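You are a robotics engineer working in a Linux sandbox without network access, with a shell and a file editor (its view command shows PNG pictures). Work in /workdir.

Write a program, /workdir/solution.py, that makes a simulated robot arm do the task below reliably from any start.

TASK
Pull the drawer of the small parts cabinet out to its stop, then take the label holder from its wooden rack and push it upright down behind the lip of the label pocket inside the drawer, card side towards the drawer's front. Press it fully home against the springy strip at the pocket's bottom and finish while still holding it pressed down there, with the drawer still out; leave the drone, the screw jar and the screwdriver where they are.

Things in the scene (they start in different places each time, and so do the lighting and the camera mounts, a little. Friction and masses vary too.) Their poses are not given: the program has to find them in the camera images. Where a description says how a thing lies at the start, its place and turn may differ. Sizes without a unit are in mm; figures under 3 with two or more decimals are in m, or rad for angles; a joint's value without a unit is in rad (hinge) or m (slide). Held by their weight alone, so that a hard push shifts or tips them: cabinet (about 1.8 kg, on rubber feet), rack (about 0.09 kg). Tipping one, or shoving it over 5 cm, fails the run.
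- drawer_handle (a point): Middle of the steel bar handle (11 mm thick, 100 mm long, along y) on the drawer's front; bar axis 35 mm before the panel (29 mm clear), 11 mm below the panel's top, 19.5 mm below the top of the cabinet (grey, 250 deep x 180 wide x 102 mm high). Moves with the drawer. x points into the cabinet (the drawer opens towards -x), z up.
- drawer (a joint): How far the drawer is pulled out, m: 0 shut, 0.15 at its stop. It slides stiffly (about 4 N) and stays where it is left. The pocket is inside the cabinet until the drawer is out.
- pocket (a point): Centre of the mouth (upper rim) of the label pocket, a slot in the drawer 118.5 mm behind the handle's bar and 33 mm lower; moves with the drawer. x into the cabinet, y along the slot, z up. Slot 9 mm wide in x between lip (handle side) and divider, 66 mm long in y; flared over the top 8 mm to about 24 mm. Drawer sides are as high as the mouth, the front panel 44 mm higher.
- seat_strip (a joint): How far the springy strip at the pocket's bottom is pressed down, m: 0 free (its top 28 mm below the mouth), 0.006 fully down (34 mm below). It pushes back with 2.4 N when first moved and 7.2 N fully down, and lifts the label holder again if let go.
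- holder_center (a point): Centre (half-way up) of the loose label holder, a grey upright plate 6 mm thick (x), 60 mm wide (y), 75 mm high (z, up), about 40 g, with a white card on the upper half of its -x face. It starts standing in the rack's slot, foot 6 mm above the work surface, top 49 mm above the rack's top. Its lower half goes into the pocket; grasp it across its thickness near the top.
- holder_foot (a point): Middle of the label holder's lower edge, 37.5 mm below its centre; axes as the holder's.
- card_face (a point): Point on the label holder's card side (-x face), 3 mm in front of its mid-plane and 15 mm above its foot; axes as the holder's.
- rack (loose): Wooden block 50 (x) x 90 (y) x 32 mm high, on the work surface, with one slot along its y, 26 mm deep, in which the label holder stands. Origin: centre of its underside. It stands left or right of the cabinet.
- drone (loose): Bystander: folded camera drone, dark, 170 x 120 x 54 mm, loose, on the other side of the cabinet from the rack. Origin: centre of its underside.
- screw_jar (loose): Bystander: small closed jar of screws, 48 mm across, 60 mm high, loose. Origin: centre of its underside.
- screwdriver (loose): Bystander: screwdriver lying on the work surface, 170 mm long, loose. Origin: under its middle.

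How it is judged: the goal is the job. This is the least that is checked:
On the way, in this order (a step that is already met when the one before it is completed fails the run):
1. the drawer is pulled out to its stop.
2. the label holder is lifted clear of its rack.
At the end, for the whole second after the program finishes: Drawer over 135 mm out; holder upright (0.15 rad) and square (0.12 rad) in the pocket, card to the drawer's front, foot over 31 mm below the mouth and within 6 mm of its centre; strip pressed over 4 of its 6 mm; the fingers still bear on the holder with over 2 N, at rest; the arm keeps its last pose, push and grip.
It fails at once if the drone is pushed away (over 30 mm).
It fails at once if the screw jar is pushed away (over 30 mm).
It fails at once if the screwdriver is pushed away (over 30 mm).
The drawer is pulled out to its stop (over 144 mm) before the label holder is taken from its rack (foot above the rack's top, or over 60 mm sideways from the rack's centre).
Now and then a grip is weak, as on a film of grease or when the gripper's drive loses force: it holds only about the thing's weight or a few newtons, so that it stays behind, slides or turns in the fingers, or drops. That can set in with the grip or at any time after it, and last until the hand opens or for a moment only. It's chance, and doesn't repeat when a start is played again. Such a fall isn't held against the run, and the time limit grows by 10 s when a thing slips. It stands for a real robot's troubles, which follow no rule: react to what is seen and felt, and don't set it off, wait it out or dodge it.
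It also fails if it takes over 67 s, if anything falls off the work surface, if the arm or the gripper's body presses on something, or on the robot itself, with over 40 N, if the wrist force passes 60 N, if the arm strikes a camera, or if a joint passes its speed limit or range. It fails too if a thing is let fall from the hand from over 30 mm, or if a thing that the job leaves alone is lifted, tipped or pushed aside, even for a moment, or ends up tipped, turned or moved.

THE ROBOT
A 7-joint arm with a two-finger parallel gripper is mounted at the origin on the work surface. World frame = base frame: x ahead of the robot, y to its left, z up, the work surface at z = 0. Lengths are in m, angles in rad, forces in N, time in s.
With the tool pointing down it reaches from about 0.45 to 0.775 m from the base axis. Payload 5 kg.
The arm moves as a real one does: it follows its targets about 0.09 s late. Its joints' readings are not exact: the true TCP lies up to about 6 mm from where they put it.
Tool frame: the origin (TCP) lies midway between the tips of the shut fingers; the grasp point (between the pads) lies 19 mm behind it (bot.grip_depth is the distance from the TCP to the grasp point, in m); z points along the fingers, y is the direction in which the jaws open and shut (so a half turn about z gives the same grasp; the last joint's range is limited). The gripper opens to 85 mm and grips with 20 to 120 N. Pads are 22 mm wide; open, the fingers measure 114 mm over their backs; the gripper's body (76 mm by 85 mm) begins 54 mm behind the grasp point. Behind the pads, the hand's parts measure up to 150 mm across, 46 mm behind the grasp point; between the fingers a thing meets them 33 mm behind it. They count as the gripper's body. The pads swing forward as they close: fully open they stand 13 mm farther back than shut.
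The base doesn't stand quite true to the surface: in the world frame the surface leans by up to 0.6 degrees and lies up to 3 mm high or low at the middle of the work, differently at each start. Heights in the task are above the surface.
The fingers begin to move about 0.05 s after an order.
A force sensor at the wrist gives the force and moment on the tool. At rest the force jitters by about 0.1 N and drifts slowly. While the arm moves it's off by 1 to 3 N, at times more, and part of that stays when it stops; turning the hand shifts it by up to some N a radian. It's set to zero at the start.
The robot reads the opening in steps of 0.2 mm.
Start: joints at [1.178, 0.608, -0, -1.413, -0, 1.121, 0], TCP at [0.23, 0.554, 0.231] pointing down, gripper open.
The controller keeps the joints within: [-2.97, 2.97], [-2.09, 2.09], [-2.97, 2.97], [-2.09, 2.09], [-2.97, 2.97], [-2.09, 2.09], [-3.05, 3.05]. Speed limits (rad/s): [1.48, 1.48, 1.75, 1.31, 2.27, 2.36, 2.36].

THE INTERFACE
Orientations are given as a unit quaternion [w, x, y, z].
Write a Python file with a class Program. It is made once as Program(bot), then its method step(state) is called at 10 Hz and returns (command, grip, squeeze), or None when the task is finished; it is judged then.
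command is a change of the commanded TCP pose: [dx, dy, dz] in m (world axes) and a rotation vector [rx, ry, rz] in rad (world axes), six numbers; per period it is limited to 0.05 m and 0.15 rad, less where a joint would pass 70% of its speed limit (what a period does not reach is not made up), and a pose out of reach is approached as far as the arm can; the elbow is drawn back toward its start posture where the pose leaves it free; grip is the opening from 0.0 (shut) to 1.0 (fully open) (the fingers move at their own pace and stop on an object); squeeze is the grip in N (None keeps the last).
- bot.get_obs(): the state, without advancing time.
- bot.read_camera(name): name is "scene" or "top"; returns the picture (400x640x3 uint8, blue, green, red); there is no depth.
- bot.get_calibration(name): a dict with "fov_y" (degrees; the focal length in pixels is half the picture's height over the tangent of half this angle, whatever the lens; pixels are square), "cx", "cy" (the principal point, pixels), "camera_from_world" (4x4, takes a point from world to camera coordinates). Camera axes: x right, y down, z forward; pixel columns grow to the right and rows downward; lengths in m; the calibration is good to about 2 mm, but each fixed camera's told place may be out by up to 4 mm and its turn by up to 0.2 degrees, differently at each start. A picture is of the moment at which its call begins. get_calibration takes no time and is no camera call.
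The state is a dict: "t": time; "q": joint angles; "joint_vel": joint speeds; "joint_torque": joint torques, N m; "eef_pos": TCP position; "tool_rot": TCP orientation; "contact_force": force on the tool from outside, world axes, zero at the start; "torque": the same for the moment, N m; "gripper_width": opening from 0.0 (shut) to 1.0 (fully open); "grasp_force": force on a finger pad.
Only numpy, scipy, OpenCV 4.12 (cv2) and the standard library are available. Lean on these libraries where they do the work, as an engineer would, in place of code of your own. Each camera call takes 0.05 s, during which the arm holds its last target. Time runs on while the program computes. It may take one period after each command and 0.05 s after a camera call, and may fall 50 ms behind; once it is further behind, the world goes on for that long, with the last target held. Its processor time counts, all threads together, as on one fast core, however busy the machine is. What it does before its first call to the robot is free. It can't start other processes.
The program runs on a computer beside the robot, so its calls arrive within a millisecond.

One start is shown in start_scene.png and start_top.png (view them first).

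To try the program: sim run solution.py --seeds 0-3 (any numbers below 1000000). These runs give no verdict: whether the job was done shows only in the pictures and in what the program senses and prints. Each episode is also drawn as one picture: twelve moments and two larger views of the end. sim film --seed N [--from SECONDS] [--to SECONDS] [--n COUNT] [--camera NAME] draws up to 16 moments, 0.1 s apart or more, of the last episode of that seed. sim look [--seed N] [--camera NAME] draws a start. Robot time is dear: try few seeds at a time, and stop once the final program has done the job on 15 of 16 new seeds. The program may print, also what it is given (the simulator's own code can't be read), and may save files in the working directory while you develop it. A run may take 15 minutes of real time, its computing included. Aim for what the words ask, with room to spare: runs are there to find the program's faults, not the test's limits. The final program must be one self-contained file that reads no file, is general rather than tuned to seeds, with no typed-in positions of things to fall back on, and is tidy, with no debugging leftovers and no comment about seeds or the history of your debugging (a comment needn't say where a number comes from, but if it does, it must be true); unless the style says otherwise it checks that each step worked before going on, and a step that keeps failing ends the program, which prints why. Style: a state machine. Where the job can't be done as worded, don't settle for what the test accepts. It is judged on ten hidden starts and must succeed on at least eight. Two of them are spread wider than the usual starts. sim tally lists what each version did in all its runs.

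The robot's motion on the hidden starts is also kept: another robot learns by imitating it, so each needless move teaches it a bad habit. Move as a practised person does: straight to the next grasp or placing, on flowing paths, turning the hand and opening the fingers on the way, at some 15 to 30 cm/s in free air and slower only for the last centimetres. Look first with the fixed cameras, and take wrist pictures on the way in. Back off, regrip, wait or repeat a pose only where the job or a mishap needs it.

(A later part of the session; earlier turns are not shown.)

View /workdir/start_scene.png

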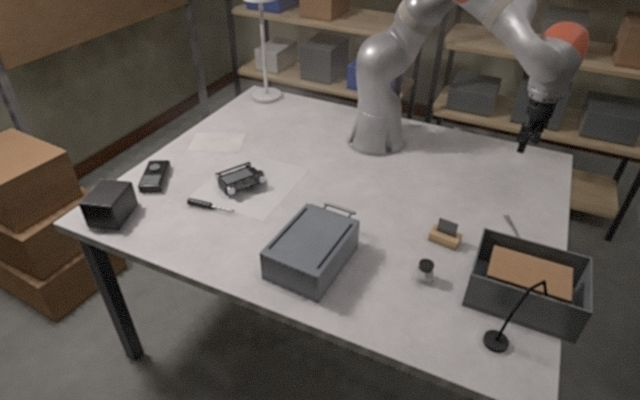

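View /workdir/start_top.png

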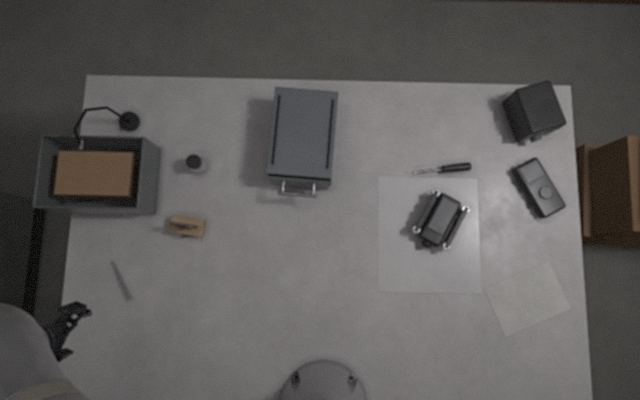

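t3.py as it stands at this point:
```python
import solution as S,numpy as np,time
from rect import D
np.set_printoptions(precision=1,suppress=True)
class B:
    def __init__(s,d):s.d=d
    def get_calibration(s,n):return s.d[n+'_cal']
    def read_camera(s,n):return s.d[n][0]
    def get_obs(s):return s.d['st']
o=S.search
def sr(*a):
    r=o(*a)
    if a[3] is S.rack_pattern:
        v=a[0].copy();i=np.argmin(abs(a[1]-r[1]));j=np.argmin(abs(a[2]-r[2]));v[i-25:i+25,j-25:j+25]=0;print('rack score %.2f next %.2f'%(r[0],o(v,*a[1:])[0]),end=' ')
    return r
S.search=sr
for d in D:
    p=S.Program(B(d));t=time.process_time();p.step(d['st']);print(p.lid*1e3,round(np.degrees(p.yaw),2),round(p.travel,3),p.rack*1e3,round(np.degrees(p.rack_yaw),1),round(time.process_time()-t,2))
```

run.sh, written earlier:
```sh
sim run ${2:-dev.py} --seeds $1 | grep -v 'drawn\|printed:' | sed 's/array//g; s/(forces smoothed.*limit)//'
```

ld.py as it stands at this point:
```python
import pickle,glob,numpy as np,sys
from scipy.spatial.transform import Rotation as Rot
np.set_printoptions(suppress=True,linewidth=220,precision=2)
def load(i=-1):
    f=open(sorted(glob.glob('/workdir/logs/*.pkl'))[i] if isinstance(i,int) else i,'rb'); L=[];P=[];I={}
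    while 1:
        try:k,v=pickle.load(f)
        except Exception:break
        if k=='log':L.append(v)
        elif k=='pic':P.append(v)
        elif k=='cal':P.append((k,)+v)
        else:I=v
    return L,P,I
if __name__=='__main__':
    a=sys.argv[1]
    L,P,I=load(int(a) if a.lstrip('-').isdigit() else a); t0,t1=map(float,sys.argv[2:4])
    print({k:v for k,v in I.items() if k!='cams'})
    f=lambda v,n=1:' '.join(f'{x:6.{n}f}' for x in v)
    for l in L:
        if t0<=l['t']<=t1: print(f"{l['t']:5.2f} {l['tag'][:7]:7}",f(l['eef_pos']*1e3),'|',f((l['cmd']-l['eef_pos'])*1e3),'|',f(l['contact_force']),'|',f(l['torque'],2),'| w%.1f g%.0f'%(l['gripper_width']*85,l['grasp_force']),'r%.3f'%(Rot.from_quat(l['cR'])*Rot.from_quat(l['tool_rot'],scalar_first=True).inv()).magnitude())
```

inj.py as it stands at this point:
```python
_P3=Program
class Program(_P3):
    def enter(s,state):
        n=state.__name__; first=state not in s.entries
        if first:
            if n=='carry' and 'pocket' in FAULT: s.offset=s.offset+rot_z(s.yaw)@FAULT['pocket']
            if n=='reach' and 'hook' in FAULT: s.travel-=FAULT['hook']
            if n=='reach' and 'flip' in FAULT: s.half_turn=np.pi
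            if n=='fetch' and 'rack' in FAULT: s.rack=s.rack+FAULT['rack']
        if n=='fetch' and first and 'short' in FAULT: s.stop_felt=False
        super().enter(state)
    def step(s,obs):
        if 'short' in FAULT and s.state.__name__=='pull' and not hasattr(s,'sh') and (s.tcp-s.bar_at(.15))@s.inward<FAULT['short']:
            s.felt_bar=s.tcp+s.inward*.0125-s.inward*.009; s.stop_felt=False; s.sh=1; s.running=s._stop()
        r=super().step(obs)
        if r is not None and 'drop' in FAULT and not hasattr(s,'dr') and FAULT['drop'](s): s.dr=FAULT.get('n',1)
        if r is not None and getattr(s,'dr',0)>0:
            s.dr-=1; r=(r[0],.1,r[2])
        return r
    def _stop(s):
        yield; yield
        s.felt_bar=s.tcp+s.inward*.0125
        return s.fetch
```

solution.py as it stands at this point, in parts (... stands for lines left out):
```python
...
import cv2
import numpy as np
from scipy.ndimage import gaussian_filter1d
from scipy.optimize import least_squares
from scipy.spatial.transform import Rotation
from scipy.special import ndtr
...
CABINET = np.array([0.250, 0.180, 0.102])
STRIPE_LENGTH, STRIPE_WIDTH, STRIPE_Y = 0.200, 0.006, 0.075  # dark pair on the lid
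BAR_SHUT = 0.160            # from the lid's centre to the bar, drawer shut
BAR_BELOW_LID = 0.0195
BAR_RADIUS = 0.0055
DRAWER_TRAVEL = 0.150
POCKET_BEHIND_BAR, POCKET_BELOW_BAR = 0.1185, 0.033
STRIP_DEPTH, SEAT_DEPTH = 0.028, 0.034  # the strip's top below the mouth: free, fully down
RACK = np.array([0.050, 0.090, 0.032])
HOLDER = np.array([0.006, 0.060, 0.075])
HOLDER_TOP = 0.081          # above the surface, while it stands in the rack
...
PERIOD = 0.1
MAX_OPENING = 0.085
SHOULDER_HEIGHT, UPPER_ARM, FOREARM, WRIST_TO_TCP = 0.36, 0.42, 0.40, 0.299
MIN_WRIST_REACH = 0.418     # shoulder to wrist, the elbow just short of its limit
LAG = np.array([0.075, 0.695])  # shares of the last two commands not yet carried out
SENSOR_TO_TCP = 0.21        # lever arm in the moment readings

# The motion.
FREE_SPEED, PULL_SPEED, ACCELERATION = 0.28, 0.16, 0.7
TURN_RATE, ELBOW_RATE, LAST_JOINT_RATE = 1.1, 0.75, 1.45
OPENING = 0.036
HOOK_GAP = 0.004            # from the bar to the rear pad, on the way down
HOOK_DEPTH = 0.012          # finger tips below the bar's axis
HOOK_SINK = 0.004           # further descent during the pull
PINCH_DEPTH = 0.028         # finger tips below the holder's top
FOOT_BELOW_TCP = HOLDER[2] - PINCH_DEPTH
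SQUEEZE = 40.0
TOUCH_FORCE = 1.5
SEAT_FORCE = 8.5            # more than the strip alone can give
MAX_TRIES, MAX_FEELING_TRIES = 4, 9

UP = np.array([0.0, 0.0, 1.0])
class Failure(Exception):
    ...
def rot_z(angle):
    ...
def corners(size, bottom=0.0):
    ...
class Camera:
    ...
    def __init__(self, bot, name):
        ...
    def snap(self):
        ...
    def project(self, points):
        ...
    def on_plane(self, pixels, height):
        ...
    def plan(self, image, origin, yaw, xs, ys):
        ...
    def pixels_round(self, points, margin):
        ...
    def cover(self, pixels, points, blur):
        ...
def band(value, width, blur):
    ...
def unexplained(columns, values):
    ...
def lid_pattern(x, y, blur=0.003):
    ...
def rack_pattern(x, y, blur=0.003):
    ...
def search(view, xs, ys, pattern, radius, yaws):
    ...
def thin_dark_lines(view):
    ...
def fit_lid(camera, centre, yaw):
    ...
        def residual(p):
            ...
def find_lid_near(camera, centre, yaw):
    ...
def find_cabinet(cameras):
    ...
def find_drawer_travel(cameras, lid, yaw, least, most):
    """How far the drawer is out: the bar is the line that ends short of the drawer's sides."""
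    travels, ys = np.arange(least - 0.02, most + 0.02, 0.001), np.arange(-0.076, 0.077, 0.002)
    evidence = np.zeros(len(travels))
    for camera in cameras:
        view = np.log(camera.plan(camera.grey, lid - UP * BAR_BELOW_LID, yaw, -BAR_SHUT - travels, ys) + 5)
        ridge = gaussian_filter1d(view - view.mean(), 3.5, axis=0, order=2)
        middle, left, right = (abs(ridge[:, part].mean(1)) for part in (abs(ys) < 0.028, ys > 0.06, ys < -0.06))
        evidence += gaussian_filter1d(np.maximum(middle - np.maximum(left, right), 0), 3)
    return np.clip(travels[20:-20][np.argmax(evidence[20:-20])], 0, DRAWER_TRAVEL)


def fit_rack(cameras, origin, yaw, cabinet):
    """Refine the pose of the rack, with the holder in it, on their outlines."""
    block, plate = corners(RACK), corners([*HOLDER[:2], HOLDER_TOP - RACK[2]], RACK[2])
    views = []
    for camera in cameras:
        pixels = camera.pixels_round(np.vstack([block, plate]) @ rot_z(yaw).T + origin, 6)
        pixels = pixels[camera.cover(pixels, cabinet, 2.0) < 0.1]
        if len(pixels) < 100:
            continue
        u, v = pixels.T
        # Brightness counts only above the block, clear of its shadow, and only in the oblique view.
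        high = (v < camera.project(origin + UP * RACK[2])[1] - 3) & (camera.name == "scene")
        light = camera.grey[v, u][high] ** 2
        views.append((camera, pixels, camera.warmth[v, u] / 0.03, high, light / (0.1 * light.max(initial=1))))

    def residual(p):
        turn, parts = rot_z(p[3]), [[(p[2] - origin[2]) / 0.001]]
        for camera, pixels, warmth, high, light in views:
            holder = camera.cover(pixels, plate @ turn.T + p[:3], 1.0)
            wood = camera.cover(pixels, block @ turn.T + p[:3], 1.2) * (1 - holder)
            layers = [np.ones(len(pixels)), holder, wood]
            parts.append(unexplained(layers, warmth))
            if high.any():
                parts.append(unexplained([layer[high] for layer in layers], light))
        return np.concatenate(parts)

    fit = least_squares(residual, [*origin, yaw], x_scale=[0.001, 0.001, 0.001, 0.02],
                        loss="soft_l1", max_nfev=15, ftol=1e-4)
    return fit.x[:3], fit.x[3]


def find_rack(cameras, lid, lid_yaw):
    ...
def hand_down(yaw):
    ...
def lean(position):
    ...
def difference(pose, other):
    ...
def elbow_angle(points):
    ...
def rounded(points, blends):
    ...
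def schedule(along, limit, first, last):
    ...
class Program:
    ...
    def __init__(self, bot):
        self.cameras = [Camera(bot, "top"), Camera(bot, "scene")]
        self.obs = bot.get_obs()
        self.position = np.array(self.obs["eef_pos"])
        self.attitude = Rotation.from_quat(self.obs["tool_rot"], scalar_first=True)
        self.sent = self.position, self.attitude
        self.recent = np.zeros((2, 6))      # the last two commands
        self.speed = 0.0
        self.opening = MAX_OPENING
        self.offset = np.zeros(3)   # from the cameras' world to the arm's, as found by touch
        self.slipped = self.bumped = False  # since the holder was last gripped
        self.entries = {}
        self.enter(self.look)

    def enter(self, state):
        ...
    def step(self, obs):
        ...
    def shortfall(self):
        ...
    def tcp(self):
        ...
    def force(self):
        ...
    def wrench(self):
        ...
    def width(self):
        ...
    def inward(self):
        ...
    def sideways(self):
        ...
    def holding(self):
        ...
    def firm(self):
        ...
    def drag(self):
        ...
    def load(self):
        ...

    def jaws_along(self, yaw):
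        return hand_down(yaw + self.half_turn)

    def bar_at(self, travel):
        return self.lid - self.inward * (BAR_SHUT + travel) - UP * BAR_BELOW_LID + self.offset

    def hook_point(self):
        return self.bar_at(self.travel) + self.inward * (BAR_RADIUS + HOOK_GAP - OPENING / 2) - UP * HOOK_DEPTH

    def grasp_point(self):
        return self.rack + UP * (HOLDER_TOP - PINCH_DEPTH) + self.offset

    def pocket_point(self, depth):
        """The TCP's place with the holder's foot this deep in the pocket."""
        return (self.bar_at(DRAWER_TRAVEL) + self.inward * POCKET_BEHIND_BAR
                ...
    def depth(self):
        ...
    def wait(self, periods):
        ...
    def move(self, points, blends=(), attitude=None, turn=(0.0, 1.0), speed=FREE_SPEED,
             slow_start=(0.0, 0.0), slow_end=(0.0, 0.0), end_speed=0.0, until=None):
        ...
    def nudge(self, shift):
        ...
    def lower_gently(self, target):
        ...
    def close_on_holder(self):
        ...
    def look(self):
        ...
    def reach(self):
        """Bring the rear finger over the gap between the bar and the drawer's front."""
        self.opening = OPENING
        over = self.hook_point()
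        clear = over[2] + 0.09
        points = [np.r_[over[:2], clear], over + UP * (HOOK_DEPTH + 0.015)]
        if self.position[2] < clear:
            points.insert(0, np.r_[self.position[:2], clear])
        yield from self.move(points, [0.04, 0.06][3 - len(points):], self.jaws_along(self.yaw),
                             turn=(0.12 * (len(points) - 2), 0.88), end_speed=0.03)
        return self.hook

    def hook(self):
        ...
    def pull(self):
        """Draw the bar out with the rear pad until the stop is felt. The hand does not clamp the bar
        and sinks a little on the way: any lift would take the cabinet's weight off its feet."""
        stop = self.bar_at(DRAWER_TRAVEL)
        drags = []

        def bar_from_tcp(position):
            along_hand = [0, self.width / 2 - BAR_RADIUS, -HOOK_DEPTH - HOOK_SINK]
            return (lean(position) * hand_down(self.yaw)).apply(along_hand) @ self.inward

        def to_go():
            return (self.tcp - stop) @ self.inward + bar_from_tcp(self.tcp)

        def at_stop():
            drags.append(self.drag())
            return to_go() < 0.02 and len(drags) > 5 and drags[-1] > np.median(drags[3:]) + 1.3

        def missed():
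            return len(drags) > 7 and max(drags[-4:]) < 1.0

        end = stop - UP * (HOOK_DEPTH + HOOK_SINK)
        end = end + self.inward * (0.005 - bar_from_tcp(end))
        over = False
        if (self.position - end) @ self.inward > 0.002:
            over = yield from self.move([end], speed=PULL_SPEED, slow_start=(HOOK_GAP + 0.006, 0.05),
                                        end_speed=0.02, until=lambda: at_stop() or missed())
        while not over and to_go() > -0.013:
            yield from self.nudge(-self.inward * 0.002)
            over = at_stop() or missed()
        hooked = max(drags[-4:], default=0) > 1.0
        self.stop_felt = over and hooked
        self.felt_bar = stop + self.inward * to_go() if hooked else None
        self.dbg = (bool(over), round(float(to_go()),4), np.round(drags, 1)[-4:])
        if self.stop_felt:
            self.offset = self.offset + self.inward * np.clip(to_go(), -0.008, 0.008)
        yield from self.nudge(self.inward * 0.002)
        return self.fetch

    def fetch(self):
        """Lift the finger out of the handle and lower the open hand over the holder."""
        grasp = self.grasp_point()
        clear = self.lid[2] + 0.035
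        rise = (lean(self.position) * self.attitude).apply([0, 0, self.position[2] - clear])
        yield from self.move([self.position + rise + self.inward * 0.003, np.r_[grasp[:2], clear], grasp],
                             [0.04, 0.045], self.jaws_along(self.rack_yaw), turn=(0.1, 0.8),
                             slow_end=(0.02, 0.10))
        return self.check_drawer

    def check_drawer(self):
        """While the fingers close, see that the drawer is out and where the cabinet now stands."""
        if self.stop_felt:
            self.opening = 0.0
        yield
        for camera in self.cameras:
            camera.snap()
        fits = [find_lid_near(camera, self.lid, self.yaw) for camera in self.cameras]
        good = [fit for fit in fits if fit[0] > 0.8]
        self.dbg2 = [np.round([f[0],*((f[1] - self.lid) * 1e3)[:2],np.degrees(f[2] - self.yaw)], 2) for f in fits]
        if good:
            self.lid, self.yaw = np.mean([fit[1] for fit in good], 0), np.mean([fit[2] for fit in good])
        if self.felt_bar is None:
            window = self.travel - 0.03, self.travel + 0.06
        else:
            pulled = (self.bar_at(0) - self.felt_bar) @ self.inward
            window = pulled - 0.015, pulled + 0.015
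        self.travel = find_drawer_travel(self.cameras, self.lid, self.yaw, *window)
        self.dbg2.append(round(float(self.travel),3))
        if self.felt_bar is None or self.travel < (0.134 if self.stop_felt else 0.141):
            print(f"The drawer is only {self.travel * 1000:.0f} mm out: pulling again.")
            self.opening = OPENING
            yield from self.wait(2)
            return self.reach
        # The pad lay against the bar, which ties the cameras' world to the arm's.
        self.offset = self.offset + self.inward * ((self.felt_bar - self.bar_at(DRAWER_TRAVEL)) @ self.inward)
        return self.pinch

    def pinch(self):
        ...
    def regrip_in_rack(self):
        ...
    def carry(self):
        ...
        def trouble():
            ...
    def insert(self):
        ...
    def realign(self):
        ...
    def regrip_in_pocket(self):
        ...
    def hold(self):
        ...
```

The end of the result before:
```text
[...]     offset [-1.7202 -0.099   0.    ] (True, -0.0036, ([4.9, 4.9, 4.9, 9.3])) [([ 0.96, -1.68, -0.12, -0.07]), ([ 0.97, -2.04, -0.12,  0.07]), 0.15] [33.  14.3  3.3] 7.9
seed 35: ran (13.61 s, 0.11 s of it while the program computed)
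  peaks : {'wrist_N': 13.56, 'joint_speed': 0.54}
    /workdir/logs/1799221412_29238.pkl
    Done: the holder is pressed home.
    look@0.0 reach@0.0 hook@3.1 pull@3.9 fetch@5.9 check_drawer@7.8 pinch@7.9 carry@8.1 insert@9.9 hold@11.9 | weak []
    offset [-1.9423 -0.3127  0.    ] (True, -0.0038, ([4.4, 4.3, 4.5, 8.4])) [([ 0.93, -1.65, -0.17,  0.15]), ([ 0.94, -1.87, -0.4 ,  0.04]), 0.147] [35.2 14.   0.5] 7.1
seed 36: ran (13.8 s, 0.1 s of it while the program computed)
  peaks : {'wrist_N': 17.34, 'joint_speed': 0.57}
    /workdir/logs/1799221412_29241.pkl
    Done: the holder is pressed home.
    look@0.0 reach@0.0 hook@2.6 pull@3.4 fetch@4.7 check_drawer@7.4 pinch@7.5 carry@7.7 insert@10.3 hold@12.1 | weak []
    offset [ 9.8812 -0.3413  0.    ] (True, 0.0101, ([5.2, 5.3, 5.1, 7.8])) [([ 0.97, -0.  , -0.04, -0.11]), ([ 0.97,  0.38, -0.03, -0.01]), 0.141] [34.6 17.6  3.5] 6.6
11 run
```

```bash
cd /workdir; python3 ld.py logs/1799221412_29241.pkl 2.5 5.3 | cut -c1-170; cat > op.py <<'EOF'
from ld import *
import cv2, solution as S
T=[]
for fn in sys.argv[1:]:
    L,P,I=load(fn)
    class B:
        def get_calibration(s,n): return [p[2] for p in P if p[0]=='cal' and p[1]==n][0]
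        def read_camera(s,n): return [p[2] for p in P if p[0]==n][s.k]
    b=B(); cams=[S.Camera(b,n) for n in ('top','scene')]; b.k=0
    for c in cams:c.snap()
    lid,yaw=S.find_cabinet(cams); b.k=1; col=[]
    for c in cams:
        c.snap(); _,l,y=S.find_lid_near(c,lid,yaw)
        v=c.plan(c.grey,l-S.UP*.0195,y,-np.arange(.25,.34,.0005),-np.arange(-.09,.09,.0005))
        v=cv2.cvtColor(np.clip(v*1.4,0,255).astype(np.uint8),cv2.COLOR_GRAY2BGR); v[120,:60]=v[120,-60:]=(0,255,0); col.append(v)
    T.append(np.vstack(col))
cv2.imwrite('z.png',np.hstack(T))
EOF
python3 op.py logs/1799221412_29241.pkl logs/1799221402_27895.pkl logs/1799221412_29235.pkl logs/1799221402_27862.pkl
```

View /workdir/z.png

```text
{'offset': array([ 0.01, -0.  ,  0.  ]), 'lid': array([0.64, 0.08, 0.1 ]), 'yaw': np.float64(-0.03543283064582931), 'travel': np.float64(0.1411128549296482), 'rack': arra
 2.50 reach    447.1   91.6  114.1 |    0.6   -1.2  -10.6 |   -0.4   -0.3   -0.9 |  -0.02  -0.02  -0.01 | w35.9 g0 r0.001
 2.60 hook     447.5   90.4  102.6 |    0.2   -0.1   -5.5 |   -0.1   -0.6   -1.6 |  -0.01   0.02   0.00 | w35.9 g0 r0.001
 2.70 hook     447.6   90.3   96.9 |    0.1    0.0   -2.3 |    0.3   -0.2   -1.0 |  -0.01  -0.02  -0.01 | w35.9 g0 r0.000
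 2.80 hook     447.7   90.3   94.1 |    0.0    0.0   -1.9 |   -0.3    0.5   -0.4 |  -0.00  -0.02   0.00 | w35.9 g0 r0.000
 2.90 hook     447.7   90.3   91.6 |    0.0    0.0   -1.9 |    0.1    0.2   -0.1 |  -0.01   0.00   0.01 | w35.9 g0 r0.000
 3.00 hook     447.7   90.3   89.1 |   -0.0    0.0   -1.9 |    0.2   -0.3   -0.1 |  -0.01  -0.01   0.01 | w35.9 g0 r0.000
 3.10 hook     447.7   90.3   86.6 |   -0.0    0.0   -1.9 |    0.4   -0.1   -0.2 |   0.01  -0.01   0.01 | w35.9 g0 r0.000
 3.20 hook     447.8   90.3   83.3 |   -0.1   -0.0   -3.6 |   -0.5    0.4   -0.1 |   0.02   0.01  -0.01 | w35.9 g0 r0.000
 3.30 hook     447.7   90.3   78.5 |   -0.0   -0.0   -3.8 |   -0.1    0.1    0.0 |   0.00   0.00  -0.01 | w35.9 g0 r0.000
 3.40 pull     447.7   90.3   73.6 |   -0.0    0.0   -3.5 |   -0.1    0.4    0.0 |   0.01   0.00   0.01 | w35.9 g0 r0.000
 3.50 pull     446.1   90.4   70.5 |   -3.0    0.1   -0.5 |    0.6   -0.2   -0.6 |   0.00  -0.02  -0.01 | w35.9 g0 r0.000
 3.60 pull     442.5   90.5   70.1 |   -3.9    0.1   -0.2 |    4.1   -0.8    1.9 |  -0.13  -0.89  -0.03 | w35.9 g2 r0.001
 3.70 pull     437.3   90.7   70.0 |   -5.8    0.2   -0.3 |    5.0   -0.7    4.4 |  -0.11  -0.99  -0.04 | w35.9 g2 r0.001
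 3.80 pull     428.7   91.0   69.7 |  -10.1    0.3   -0.5 |    5.4   -0.9    4.1 |  -0.15  -1.13  -0.03 | w36.1 g2 r0.002
 3.90 pull     415.7   91.5   69.3 |  -11.7    0.3   -0.5 |    4.7   -0.5    4.2 |  -0.07  -1.07  -0.03 | w36.1 g2 r0.010
 4.00 pull     401.0   92.0   68.8 |  -11.6    0.3   -0.4 |    3.8   -1.9    4.3 |  -0.12  -0.99  -0.01 | w36.1 g2 r0.034
 4.10 pull     386.5   92.5   68.3 |  -11.9    0.3   -0.4 |    4.1   -0.9    4.1 |  -0.11  -1.04  -0.00 | w36.1 g2 r0.038
 4.20 pull     371.8   93.1   67.8 |  -11.9    0.3   -0.3 |    4.9   -1.0    3.3 |  -0.11  -1.08   0.02 | w36.1 g2 r0.038
 4.30 pull     357.1   93.6   67.4 |  -11.8    0.3   -0.3 |    4.3   -0.4    3.2 |  -0.10  -1.07   0.07 | w35.9 g2 r0.038
 4.40 pull     342.4   94.1   66.9 |  -11.7    0.2   -0.3 |    5.6   -0.1    2.8 |  -0.09  -1.08   0.05 | w35.9 g2 r0.038
 4.50 pull     329.1   94.5   66.5 |   -9.1    0.2   -0.2 |    5.2   -0.0    2.1 |  -0.06  -1.05   0.08 | w35.9 g2 r0.029
 4.60 pull     320.1   94.8   66.3 |   -4.8    0.1   -0.2 |    3.2   -3.5   10.2 |  -0.43  -1.61   0.14 | w35.9 g10 r0.016
 4.70 fetch    317.0   94.9   66.2 |    0.2   -0.1   -0.1 |    1.6   -2.4    9.1 |  -0.18  -1.15   0.06 | w35.9 g8 r0.001
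 4.80 fetch    318.0   95.0   67.9 |    1.0    0.3    3.4 |    4.0   -2.4    2.4 |  -0.38  -1.00   0.14 | w35.9 g3 r0.004
 4.90 fetch    320.2   95.6   74.6 |    2.7    0.7    8.4 |    0.6   -0.8   -1.9 |   0.11  -0.54   0.02 | w35.9 g1 r0.010
 5.00 fetch    324.6   96.6   87.8 |    4.6    1.0   13.5 |   -0.1    0.5   -1.2 |   0.10  -0.30   0.01 | w35.9 g0 r0.019
 5.10 fetch    332.2   95.5  106.8 |    7.7   -4.5   16.8 |   -0.6    1.7   -1.1 |   0.14  -0.25  -0.01 | w35.9 g0 r0.029
 5.20 fetch    343.5   84.9  124.7 |    9.0  -16.0    8.8 |   -0.3    2.5    1.8 |   0.18  -0.18  -0.02 | w35.9 g0 r0.026
 5.30 fetch    355.3   62.9  132.7 |    7.7  -19.8    1.2 |   -0.1    0.5    2.1 |   0.06  -0.20  -0.01 | w35.9 g0 r0.020
```

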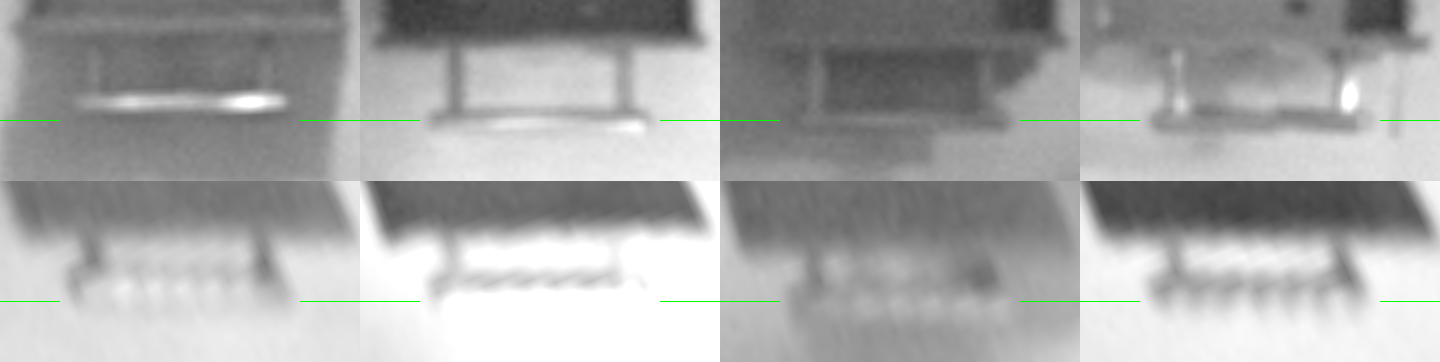

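```bash
cd /workdir; cat > ev.py <<'EOF'
from ld import *
import cv2, solution as S, pickle
from scipy.ndimage import gaussian_filter1d as gf
seen={}
for fn in sorted(glob.glob('logs/*.pkl')):
    L,P,I=load(fn)
    if sum(p[0]=='top' for p in P)<2 or not any(p[0]=='cal' for p in P) or 'lid' not in I: continue
    if sum(l['tag']=='reach' and k>0 and L[k-1]['tag']=='check_drawer' for k,l in enumerate(L)): continue
    class B:
        def get_calibration(s,n): return [p[2] for p in P if p[0]=='cal' and p[1]==n][0]
        def read_camera(s,n): return [p[2] for p in P if p[0]==n][s.k]
    b=B(); key=round(b.get_calibration('top')['camera_from_world'][0,3],6)
    if key in seen: continue
    cams=[S.Camera(b,n) for n in ('top','scene')]; b.k=0
    for c in cams:c.snap()
    lid,yaw=S.find_cabinet(cams); b.k=1; V=[]
    for c in cams:
        c.snap(); _,l,y=S.find_lid_near(c,lid,yaw)
        V.append(np.log(c.plan(c.grey,l-S.UP*.0195,y,-.16-np.arange(.07,.21,.001),np.arange(-.076,.077,.002))+5))
    seen[key]=(fn,V)
pickle.dump(seen,open('ev.pk','wb'))
EOF
python3 ev.py; cat > ev2.py <<'EOF'
import pickle,numpy as np
from scipy.ndimage import gaussian_filter1d as gf
np.set_printoptions(linewidth=220,suppress=True,precision=1)
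seen=pickle.load(open('ev.pk','rb')); ys=np.arange(-.076,.077,.002); T=np.arange(70,210)[:140]
def ev(v,s=3.5,s2=3):
    r=gf(v-v.mean(),s,axis=0,order=2); m,l,rr=(abs(r[:,p].mean(1)) for p in (abs(ys)<.028,ys>.06,ys<-.06))
    return gf(np.maximum(m-np.maximum(l,rr),0),s2)[:140]
def pk(e,a=135,b=165): return T[np.argmax(e*((T>=a)&(T<=b)))]-150
def show(n,x): x=np.array(x); print(f'{n:12}',x)
Vs=[v for f,v in seen.values()]
show('both',[pk(ev(a)+ev(b)) for a,b in Vs]); show('top',[pk(ev(a)) for a,b in Vs]); show('scene',[pk(ev(b)) for a,b in Vs])
show('top s5',[pk(ev(a,3,5)) for a,b in Vs]); show('top s4',[pk(ev(a,2.5,4.5)) for a,b in Vs])
def two(a,b):
    c=pk(ev(a)+np.roll(ev(b),3),135,200)+150; return pk(ev(a,3,5),c-7,c+7)
show('two',[two(a,b) for a,b in Vs])
def edge(b):
    g=gf(b[:,abs(ys)>.055].mean(1),3,order=1)[:140]; return T[np.argmax(g*((T>90)&(T<125)))]
show('panel',[edge(b) for a,b in Vs])
EOF
python3 ev2.py
```

```text
both         [  0  -6  -2   0  -2  -2  -1  -2  -2  -1   0  -5  -5  -3   0  -1  -2  -1   1  -7  -8   0  -1   0  -4  -1  -4   0  -4 -10  -1   0   0  -3  -9]
top          [ 0  1  1 -2 -4  3 -2 -2 -1 -1  0 -4 -3 -2  0 -1  2  1  2  2  0  0  0 -1  1 -1 -6  0 -1 -4  0 -1 -2 -2 -9]
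scene        [  0  -7  -4   2  -1  -2   0  -3  -3  -1   0  -5  -6  -3   0  -9  -2  -3 -11  -7  -8   1  -2   4  -4 -10  -3  -2  -8 -10  -3   2   2  -3  -6]
top s5       [-1  1  0 -3 -5  1 -1 -2 -3  0 -1 -4 -5 -5  0 -1  2  1  0  3 -1 -1  0 -1  0 -1 -4  1 -2 -4  1 -2 -3 -3 -9]
top s4       [-2  1  0 -4 -5  1 -1 -1 -3  0 -1 -4 -6 -4  0 -1  4  1  0  5 -2 -1  0 -2 -1 -1 -4  1 -2 -4  0 -3 -3 -3 -9]
two          [-1  1  0 -3 -5  1 -1 -2 -3  0 -1 -4 -5 -5  0 -1  2  1  0  3 -1 -1  0 -1  0 -1 -4  1 -2 -4  1 -2 -3 -3 -9]
panel        [121 118 118 123 123 122 123 123 122 121 123 116 118 120 120 120 119 118 115 119 115 124 119 124 121 121 120 122 116 113 118 124 123 121 118]
```

```bash
cd /workdir; python3 - <<'EOF'
s=open('solution.py').read()
def rep(a,b):
    global s
    assert a in s,a
    s=s.replace(a,b)
a=s.index("    travels, ys = np.arange(least"); b=s.index("def fit_rack")
s=s[:a]+'''    travels, ys = np.arange(least - 0.02, most + 0.02, 0.001), np.arange(-0.076, 0.077, 0.002)
    evidence = []
    for camera in cameras:
        view = np.log(camera.plan(camera.grey, lid - UP * BAR_BELOW_LID, yaw, -BAR_SHUT - travels, ys) + 5)
        ridge = gaussian_filter1d(view - view.mean(), 3.5, axis=0, order=2)
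        middle, left, right = (abs(ridge[:, part].mean(1)) for part in (abs(ys) < 0.028, ys > 0.06, ys < -0.06))
        evidence.append(gaussian_filter1d(np.maximum(middle - np.maximum(left, right), 0), 3)[20:-20])
    # Both views pick the line; the view from above places it, being less misled by the bar's gleam.
    travels = travels[20:-20]
    near = abs(travels - travels[np.argmax(sum(evidence))] - 0.003) < 0.0085
    return np.clip(travels[near][np.argmax(evidence[0][near])], 0, DRAWER_TRAVEL)


'''+s[b:]
rep('''HOOK_DEPTH = 0.012          # finger tips below the bar's axis
HOOK_SINK = 0.004           # further descent during the pull
''','''HOOK_DEPTH = 0.010          # of the rear finger's tip, past the bar's axis
HOOK_SINK = 0.003           # further descent during the pull
''')
rep("HOOK_GAP = 0.004 ","HOOK_GAP = 0.005 ")
a=s.index("    def hook_point"); b=s.index("    def grasp_point")
s=s[:a]+'''    def bar_in_hand(self, position, depth, gap=0.0, opening=OPENING):
        """From the TCP to the bar, when the rear finger is this deep behind it and this far from it."""
        return (lean(position) * hand_down(self.yaw)).apply([0, opening / 2 - BAR_RADIUS - gap, -depth])

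    def hook_point(self, travel, depth, gap=0.0):
        """The TCP's place for that, with the drawer this far out."""
        position = bar = self.bar_at(travel)
        for _ in range(3):
            position = bar - self.bar_in_hand(position, depth, gap)
        return position

    def hook_depth(self):
        """Shallower where the hand must lean far, which brings the finger's thick part near the panel."""
        tilt = lean(self.hook_point(DRAWER_TRAVEL, HOOK_DEPTH)).magnitude()
        return HOOK_DEPTH - np.interp(tilt, [0.28, 0.38], [0.0, 0.003])

'''+s[b:]
a=s.index("        over = self.hook_point()"); b=s.index("        self.dbg = ")
s=s[:a]+'''        high, low = (self.hook_point(self.travel, depth, HOOK_GAP) for depth in (-0.09, -HOOK_START))
        points, blends = [high, low], [0.06]
        if self.position[2] < high[2]:
            points, blends = [np.r_[self.position[:2], high[2]], high, low], [0.04, 0.06]
        yield from self.move(points, blends, self.jaws_along(self.yaw), turn=(0.0, 0.88), end_speed=0.03)
        return self.hook

    def hook(self):
        """Lower the finger into the gap, giving way to the bar or the panel if it brushes them."""
        self.rest = self.wrench
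        depth, goal = -HOOK_START, self.hook_depth()
        while depth < goal:
            (along, _, push), _ = self.load()
            if push > 8:
                # The bar stops the finger's tip; the panel stops its back, farther from the hand's axis.
                on_bar = (self.drag() - along) * SENSOR_TO_TCP / push < OPENING / 2 + 0.0085
                self.travel += -0.005 if on_bar else 0.005
                yield from self.nudge(self.tcp + UP * 0.004 - self.position)
                yield from self.move([self.hook_point(self.travel, -HOOK_START, HOOK_GAP)], speed=0.05)
                return self.hook
            if abs(self.drag()) > 1.0:
                self.travel -= np.sign(self.drag()) * 0.0015
                depth += 0.0005
            else:
                depth += 0.0025 if depth < -0.006 else 0.005
            self.position = self.hook_point(self.travel, min(depth, goal), HOOK_GAP)
            yield
        return self.pull

    def pull(self):
        """Draw the bar out with the rear pad until the stop is felt. The hand does not clamp the bar
        and sinks a little on the way: any lift would take the cabinet's weight off its feet."""
        stop, depth = self.bar_at(DRAWER_TRAVEL), self.hook_depth()
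        drags = []

        def to_go():
            return (self.tcp + self.bar_in_hand(self.tcp, depth + HOOK_SINK, opening=self.width) - stop) @ self.inward

        def hooked():
            return max(drags[-4:], default=0) > 1.0

        def on_panel():
            return self.load()[0][2] > 7

        def ended():
            drags.append(self.drag())
            at_stop = to_go() < 0.006 and len(drags) > 4 and drags[-1] > np.median(drags[3:]) + 1.3
            return (at_stop and not on_panel()) or (len(drags) > 7 and not hooked())

        over, last = False, DRAWER_TRAVEL - 0.005
        if self.travel < last - 0.005:
            path = [self.hook_point(self.travel + share * (last - self.travel), depth + share * HOOK_SINK)
                    for share in np.linspace(0.125, 1, 8)]
            over = yield from self.move(path, [0.0] * 7, speed=PULL_SPEED, slow_start=(HOOK_GAP + 0.005, 0.05),
                                        end_speed=0.02, until=lambda: ended() or on_panel())
            over = over and not on_panel()
        while not over and to_go() > -0.013:
            yield from self.nudge(UP * 0.001 if on_panel() else -self.inward * 0.002)
            over = ended()
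        self.stop_felt = over and hooked()
        self.felt_bar = stop + self.inward * to_go() if hooked() else None
'''+s[b:]
rep("HOOK_SINK = 0.003 ","HOOK_START = 0.016          # its height over the bar's axis where it starts to feel its way\nHOOK_SINK = 0.003 ")
rep('''        if self.felt_bar is None or self.travel < (0.134 if self.stop_felt else 0.141):''','''        # The picture is good to a few mm: a stop that was felt twice outweighs it.
        self.stops_felt += self.stop_felt
        if self.felt_bar is None or self.travel < (0.146, 0.1425, 0.134)[min(self.stops_felt, 2)]:''')
rep("        self.entries = {}\n","        self.stops_felt = 0\n        self.entries = {}\n")
rep("self.dbg = (bool(over)","self.dbg = (round(lean(self.tcp).magnitude(),2),bool(over)")
open('solution.py','w').write(s)
s=open('inj.py').read()
s=s.replace("s.felt_bar=s.tcp+s.inward*.0125\n","s.felt_bar=s.tcp+s.inward*.0125; s.stop_felt=False\n")
open('inj.py','w').write(s)
EOF
OMP_NUM_THREADS=1 python3 t3.py | cut -c24-70; cat solution.py wrap.py > dev.py; ./run.sh 36 | tee o.txt; python3 ld.py $(grep logs/ o.txt) 2.5 5.6 | cut -c1-150
```

```text
27 [733.  -44.3 105.5] -9.97 0.02 [486.5 219.5 
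19 [707.3 118.7 101. ] 9.36 0.007 [ 347.4 -253.
28 [674.3   8.4 101.7] 1.61 0.002 [377.  335.5 
23 [723.3 -76.4 102.3] -8.47 0.018 [ 482.7 -240
25 [708.3 -21.4 102.6] -4.37 0.002 [351.1 291.7
19 [782.2  43.  104.5] -8.54 0.014 [487.2 261.9
20 [660.3   3.7 101.1] 5.9 0.024 [404.6 206.9  
27 [ 714.4 -118.7  102.4] 5.8 0.022 [ 504.2 -30
28 [757.4  -4.  101.7] -2.41 0.032 [ 405.7 -350
24 [680.1 -55.9 104.2] -5.71 0.007 [ 426.9 -411
25 [726.7 -85.9 101.6] -9.65 0.0 [457.1 172.9  
19 [663.8 101.5 102. ] -6.83 0.014 [ 545.9 -259
26 [696.7 -84.6 101.4] -7.24 0.015 [469.2 285. 
19 [745.6 -70.2 103.5] -4.89 0.001 [533.2 362.4
18 [699.6  70.1 101.9] 7.47 0.018 [ 544.8 -168.
19 [717.4 -44.  101.2] -9.4 0.016 [390.4 282.1 
seed 36: ran (13.99 s, 0.09 s of it while the program computed)
  peaks : {'wrist_N': 16.24, 'joint_speed': 0.56}
    /workdir/logs/1799221535_5710.pkl
    Done: the holder is pressed home.
    look@0.0 reach@0.0 hook@2.6 pull@3.3 fetch@5.0 check_drawer@7.7 pinch@7.8 carry@8.0 insert@10.6 hold@12.3 | weak []
    offset [ 0.1748 -0.0065  0.    ] (0.32, True, -0.0007, ([5. , 5.2, 5.2, 8.3])) [([ 0.97, -1.49,  0.08, -0.08]), ([ 0.97, -0.32,  0.07,  0.01]), 0.15] [35.1 15.8 -3. ] 6.5
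1 run
{'offset': array([ 0., -0.,  0.]), 'lid': array([0.64, 0.08, 0.1 ]), 'yaw': np.float64(-0.034919946788727355), 'travel': np.float64(0.15), 'rack': arr
 2.59 hook     449.5   90.2  103.7 |    0.2    0.0   -5.6 |   -0.1   -0.8   -1.2 |  -0.00   0.02   0.00 | w35.9 g0 r0.001
 2.69 hook     449.6   90.2   97.9 |    0.1    0.0   -2.3 |    0.0   -0.4   -0.8 |  -0.01  -0.02  -0.01 | w35.9 g0 r0.000
 2.79 hook     449.7   90.2   95.1 |    0.0    0.0   -1.9 |   -0.5    0.2   -0.5 |  -0.00  -0.02   0.00 | w35.9 g0 r0.000
 2.89 hook     449.7   90.3   92.6 |    0.0    0.0   -1.9 |    0.1   -0.1   -0.2 |  -0.01   0.00   0.00 | w35.9 g0 r0.000
 2.99 hook     449.7   90.3   90.1 |   -0.0    0.0   -1.9 |    0.2    0.1   -0.3 |  -0.01  -0.01   0.01 | w35.9 g0 r0.000
 3.09 hook     449.8   90.3   86.8 |   -0.1   -0.0   -3.6 |    0.3   -0.1    0.2 |   0.02  -0.01   0.01 | w35.9 g0 r0.000
 3.19 hook     449.7   90.3   82.0 |   -0.0   -0.0   -3.8 |   -0.5    0.5   -0.3 |   0.02   0.02  -0.01 | w35.9 g0 r0.000
 3.29 pull     449.7   90.2   77.0 |   -0.0    0.0   -3.8 |   -0.1   -0.1   -0.3 |   0.00   0.00  -0.01 | w35.9 g0 r0.000
 3.39 pull     448.1   90.3   73.6 |   -3.0    0.1   -0.5 |    0.5    0.3   -0.6 |   0.01  -0.03   0.01 | w35.9 g0 r0.000
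 3.49 pull     444.1   90.5   73.1 |   -3.7    0.1   -0.1 |    4.1   -0.8   -0.3 |  -0.07  -0.79  -0.03 | w35.9 g2 r0.000
 3.59 pull     439.0   90.7   73.1 |   -5.8    0.2   -0.2 |    4.7   -0.6   -0.4 |  -0.09  -0.92  -0.02 | w35.9 g2 r0.001
 3.69 pull     430.3   91.0   73.0 |  -10.1    0.3   -0.3 |    5.5   -0.4    3.1 |  -0.12  -1.09  -0.04 | w35.9 g2 r0.002
 3.79 pull     417.3   91.4   72.8 |  -11.8    0.3   -0.3 |    4.7   -1.1    4.1 |  -0.16  -1.11  -0.03 | w36.1 g2 r0.006
 3.89 pull     402.4   91.9   72.6 |  -11.7    0.3   -0.0 |    3.5   -0.4    3.6 |  -0.07  -1.02  -0.02 | w36.1 g2 r0.034
 3.99 pull     387.8   92.3   72.8 |  -11.9    0.2    0.1 |    5.4   -0.6    4.3 |  -0.09  -1.07   0.01 | w36.1 g2 r0.038
 4.09 pull     373.0   92.8   73.0 |  -11.9    0.1    0.2 |    4.5   -0.6    3.9 |  -0.04  -1.08   0.02 | w36.1 g2 r0.038
 4.19 pull     358.2   93.1   73.2 |  -11.9    0.2    0.3 |    5.1   -0.4    3.4 |  -0.05  -1.13   0.04 | w36.1 g2 r0.039
 4.29 pull     343.4   93.5   73.5 |  -11.8    0.1    0.3 |    4.7    0.2    3.0 |   0.02  -1.12   0.08 | w35.9 g2 r0.039
 4.39 pull     329.9   93.7   73.8 |   -9.2    0.0    0.3 |    4.8   -0.1    2.5 |   0.01  -1.08   0.05 | w35.9 g2 r0.030
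 4.49 pull     320.7   93.9   74.1 |   -4.8   -0.0    0.1 |    4.5    0.5    1.4 |   0.06  -1.04   0.08 | w35.9 g2 r0.016
 4.59 pull     316.2   94.0   74.2 |   -2.3   -0.0    0.0 |    3.7    0.2    0.7 |  -0.01  -1.02   0.10 | w35.9 g2 r0.007
 4.69 pull     313.9   94.1   74.2 |   -2.0   -0.0   -0.0 |    4.8    0.2    1.2 |   0.09  -1.07   0.09 | w35.9 g2 r0.006
 4.79 pull     311.9   94.1   74.2 |   -2.0   -0.0   -0.0 |    3.9   -0.2    1.2 |   0.02  -1.08   0.09 | w35.9 g2 r0.006
 4.89 pull     310.0   94.2   74.2 |   -2.1   -0.0   -0.0 |    7.9   -0.5    2.9 |   0.02  -1.73   0.18 | w36.1 g3 r0.006
 4.99 fetch    309.4   94.2   74.2 |    0.5   -0.1    0.0 |    3.6    0.0    1.0 |   0.06  -0.98   0.10 | w35.9 g1 r0.002
 5.09 fetch    310.3   94.3   75.9 |    1.4    0.3    3.4 |   -0.1    0.1   -1.1 |   0.09  -0.35   0.01 | w35.9 g0 r0.005
 5.19 fetch    312.9   94.8   82.4 |    3.1    0.8    8.1 |   -0.1   -0.2   -1.1 |   0.11  -0.31   0.01 | w35.9 g0 r0.012
 5.29 fetch    317.8   95.7   95.2 |    5.0    0.4   12.9 |   -0.6    0.4   -0.9 |   0.10  -0.31  -0.00 | w35.9 g0 r0.021
 5.39 fetch    326.2   93.1  112.7 |    8.5   -7.1   14.8 |   -0.2    1.8   -0.8 |   0.16  -0.26  -0.02 | w35.9 g0 r0.030
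 5.49 fetch    338.0   79.7  127.7 |    8.7  -17.3    6.1 |   -0.1    1.9    1.0 |   0.17  -0.22  -0.05 | w35.9 g0 r0.024
 5.59 fetch    349.5   56.6  133.1 |    7.5  -19.7    0.8 |    1.1    1.2    0.1 |   0.06  -0.22  -0.01 | w35.9 g0 r0.021
```

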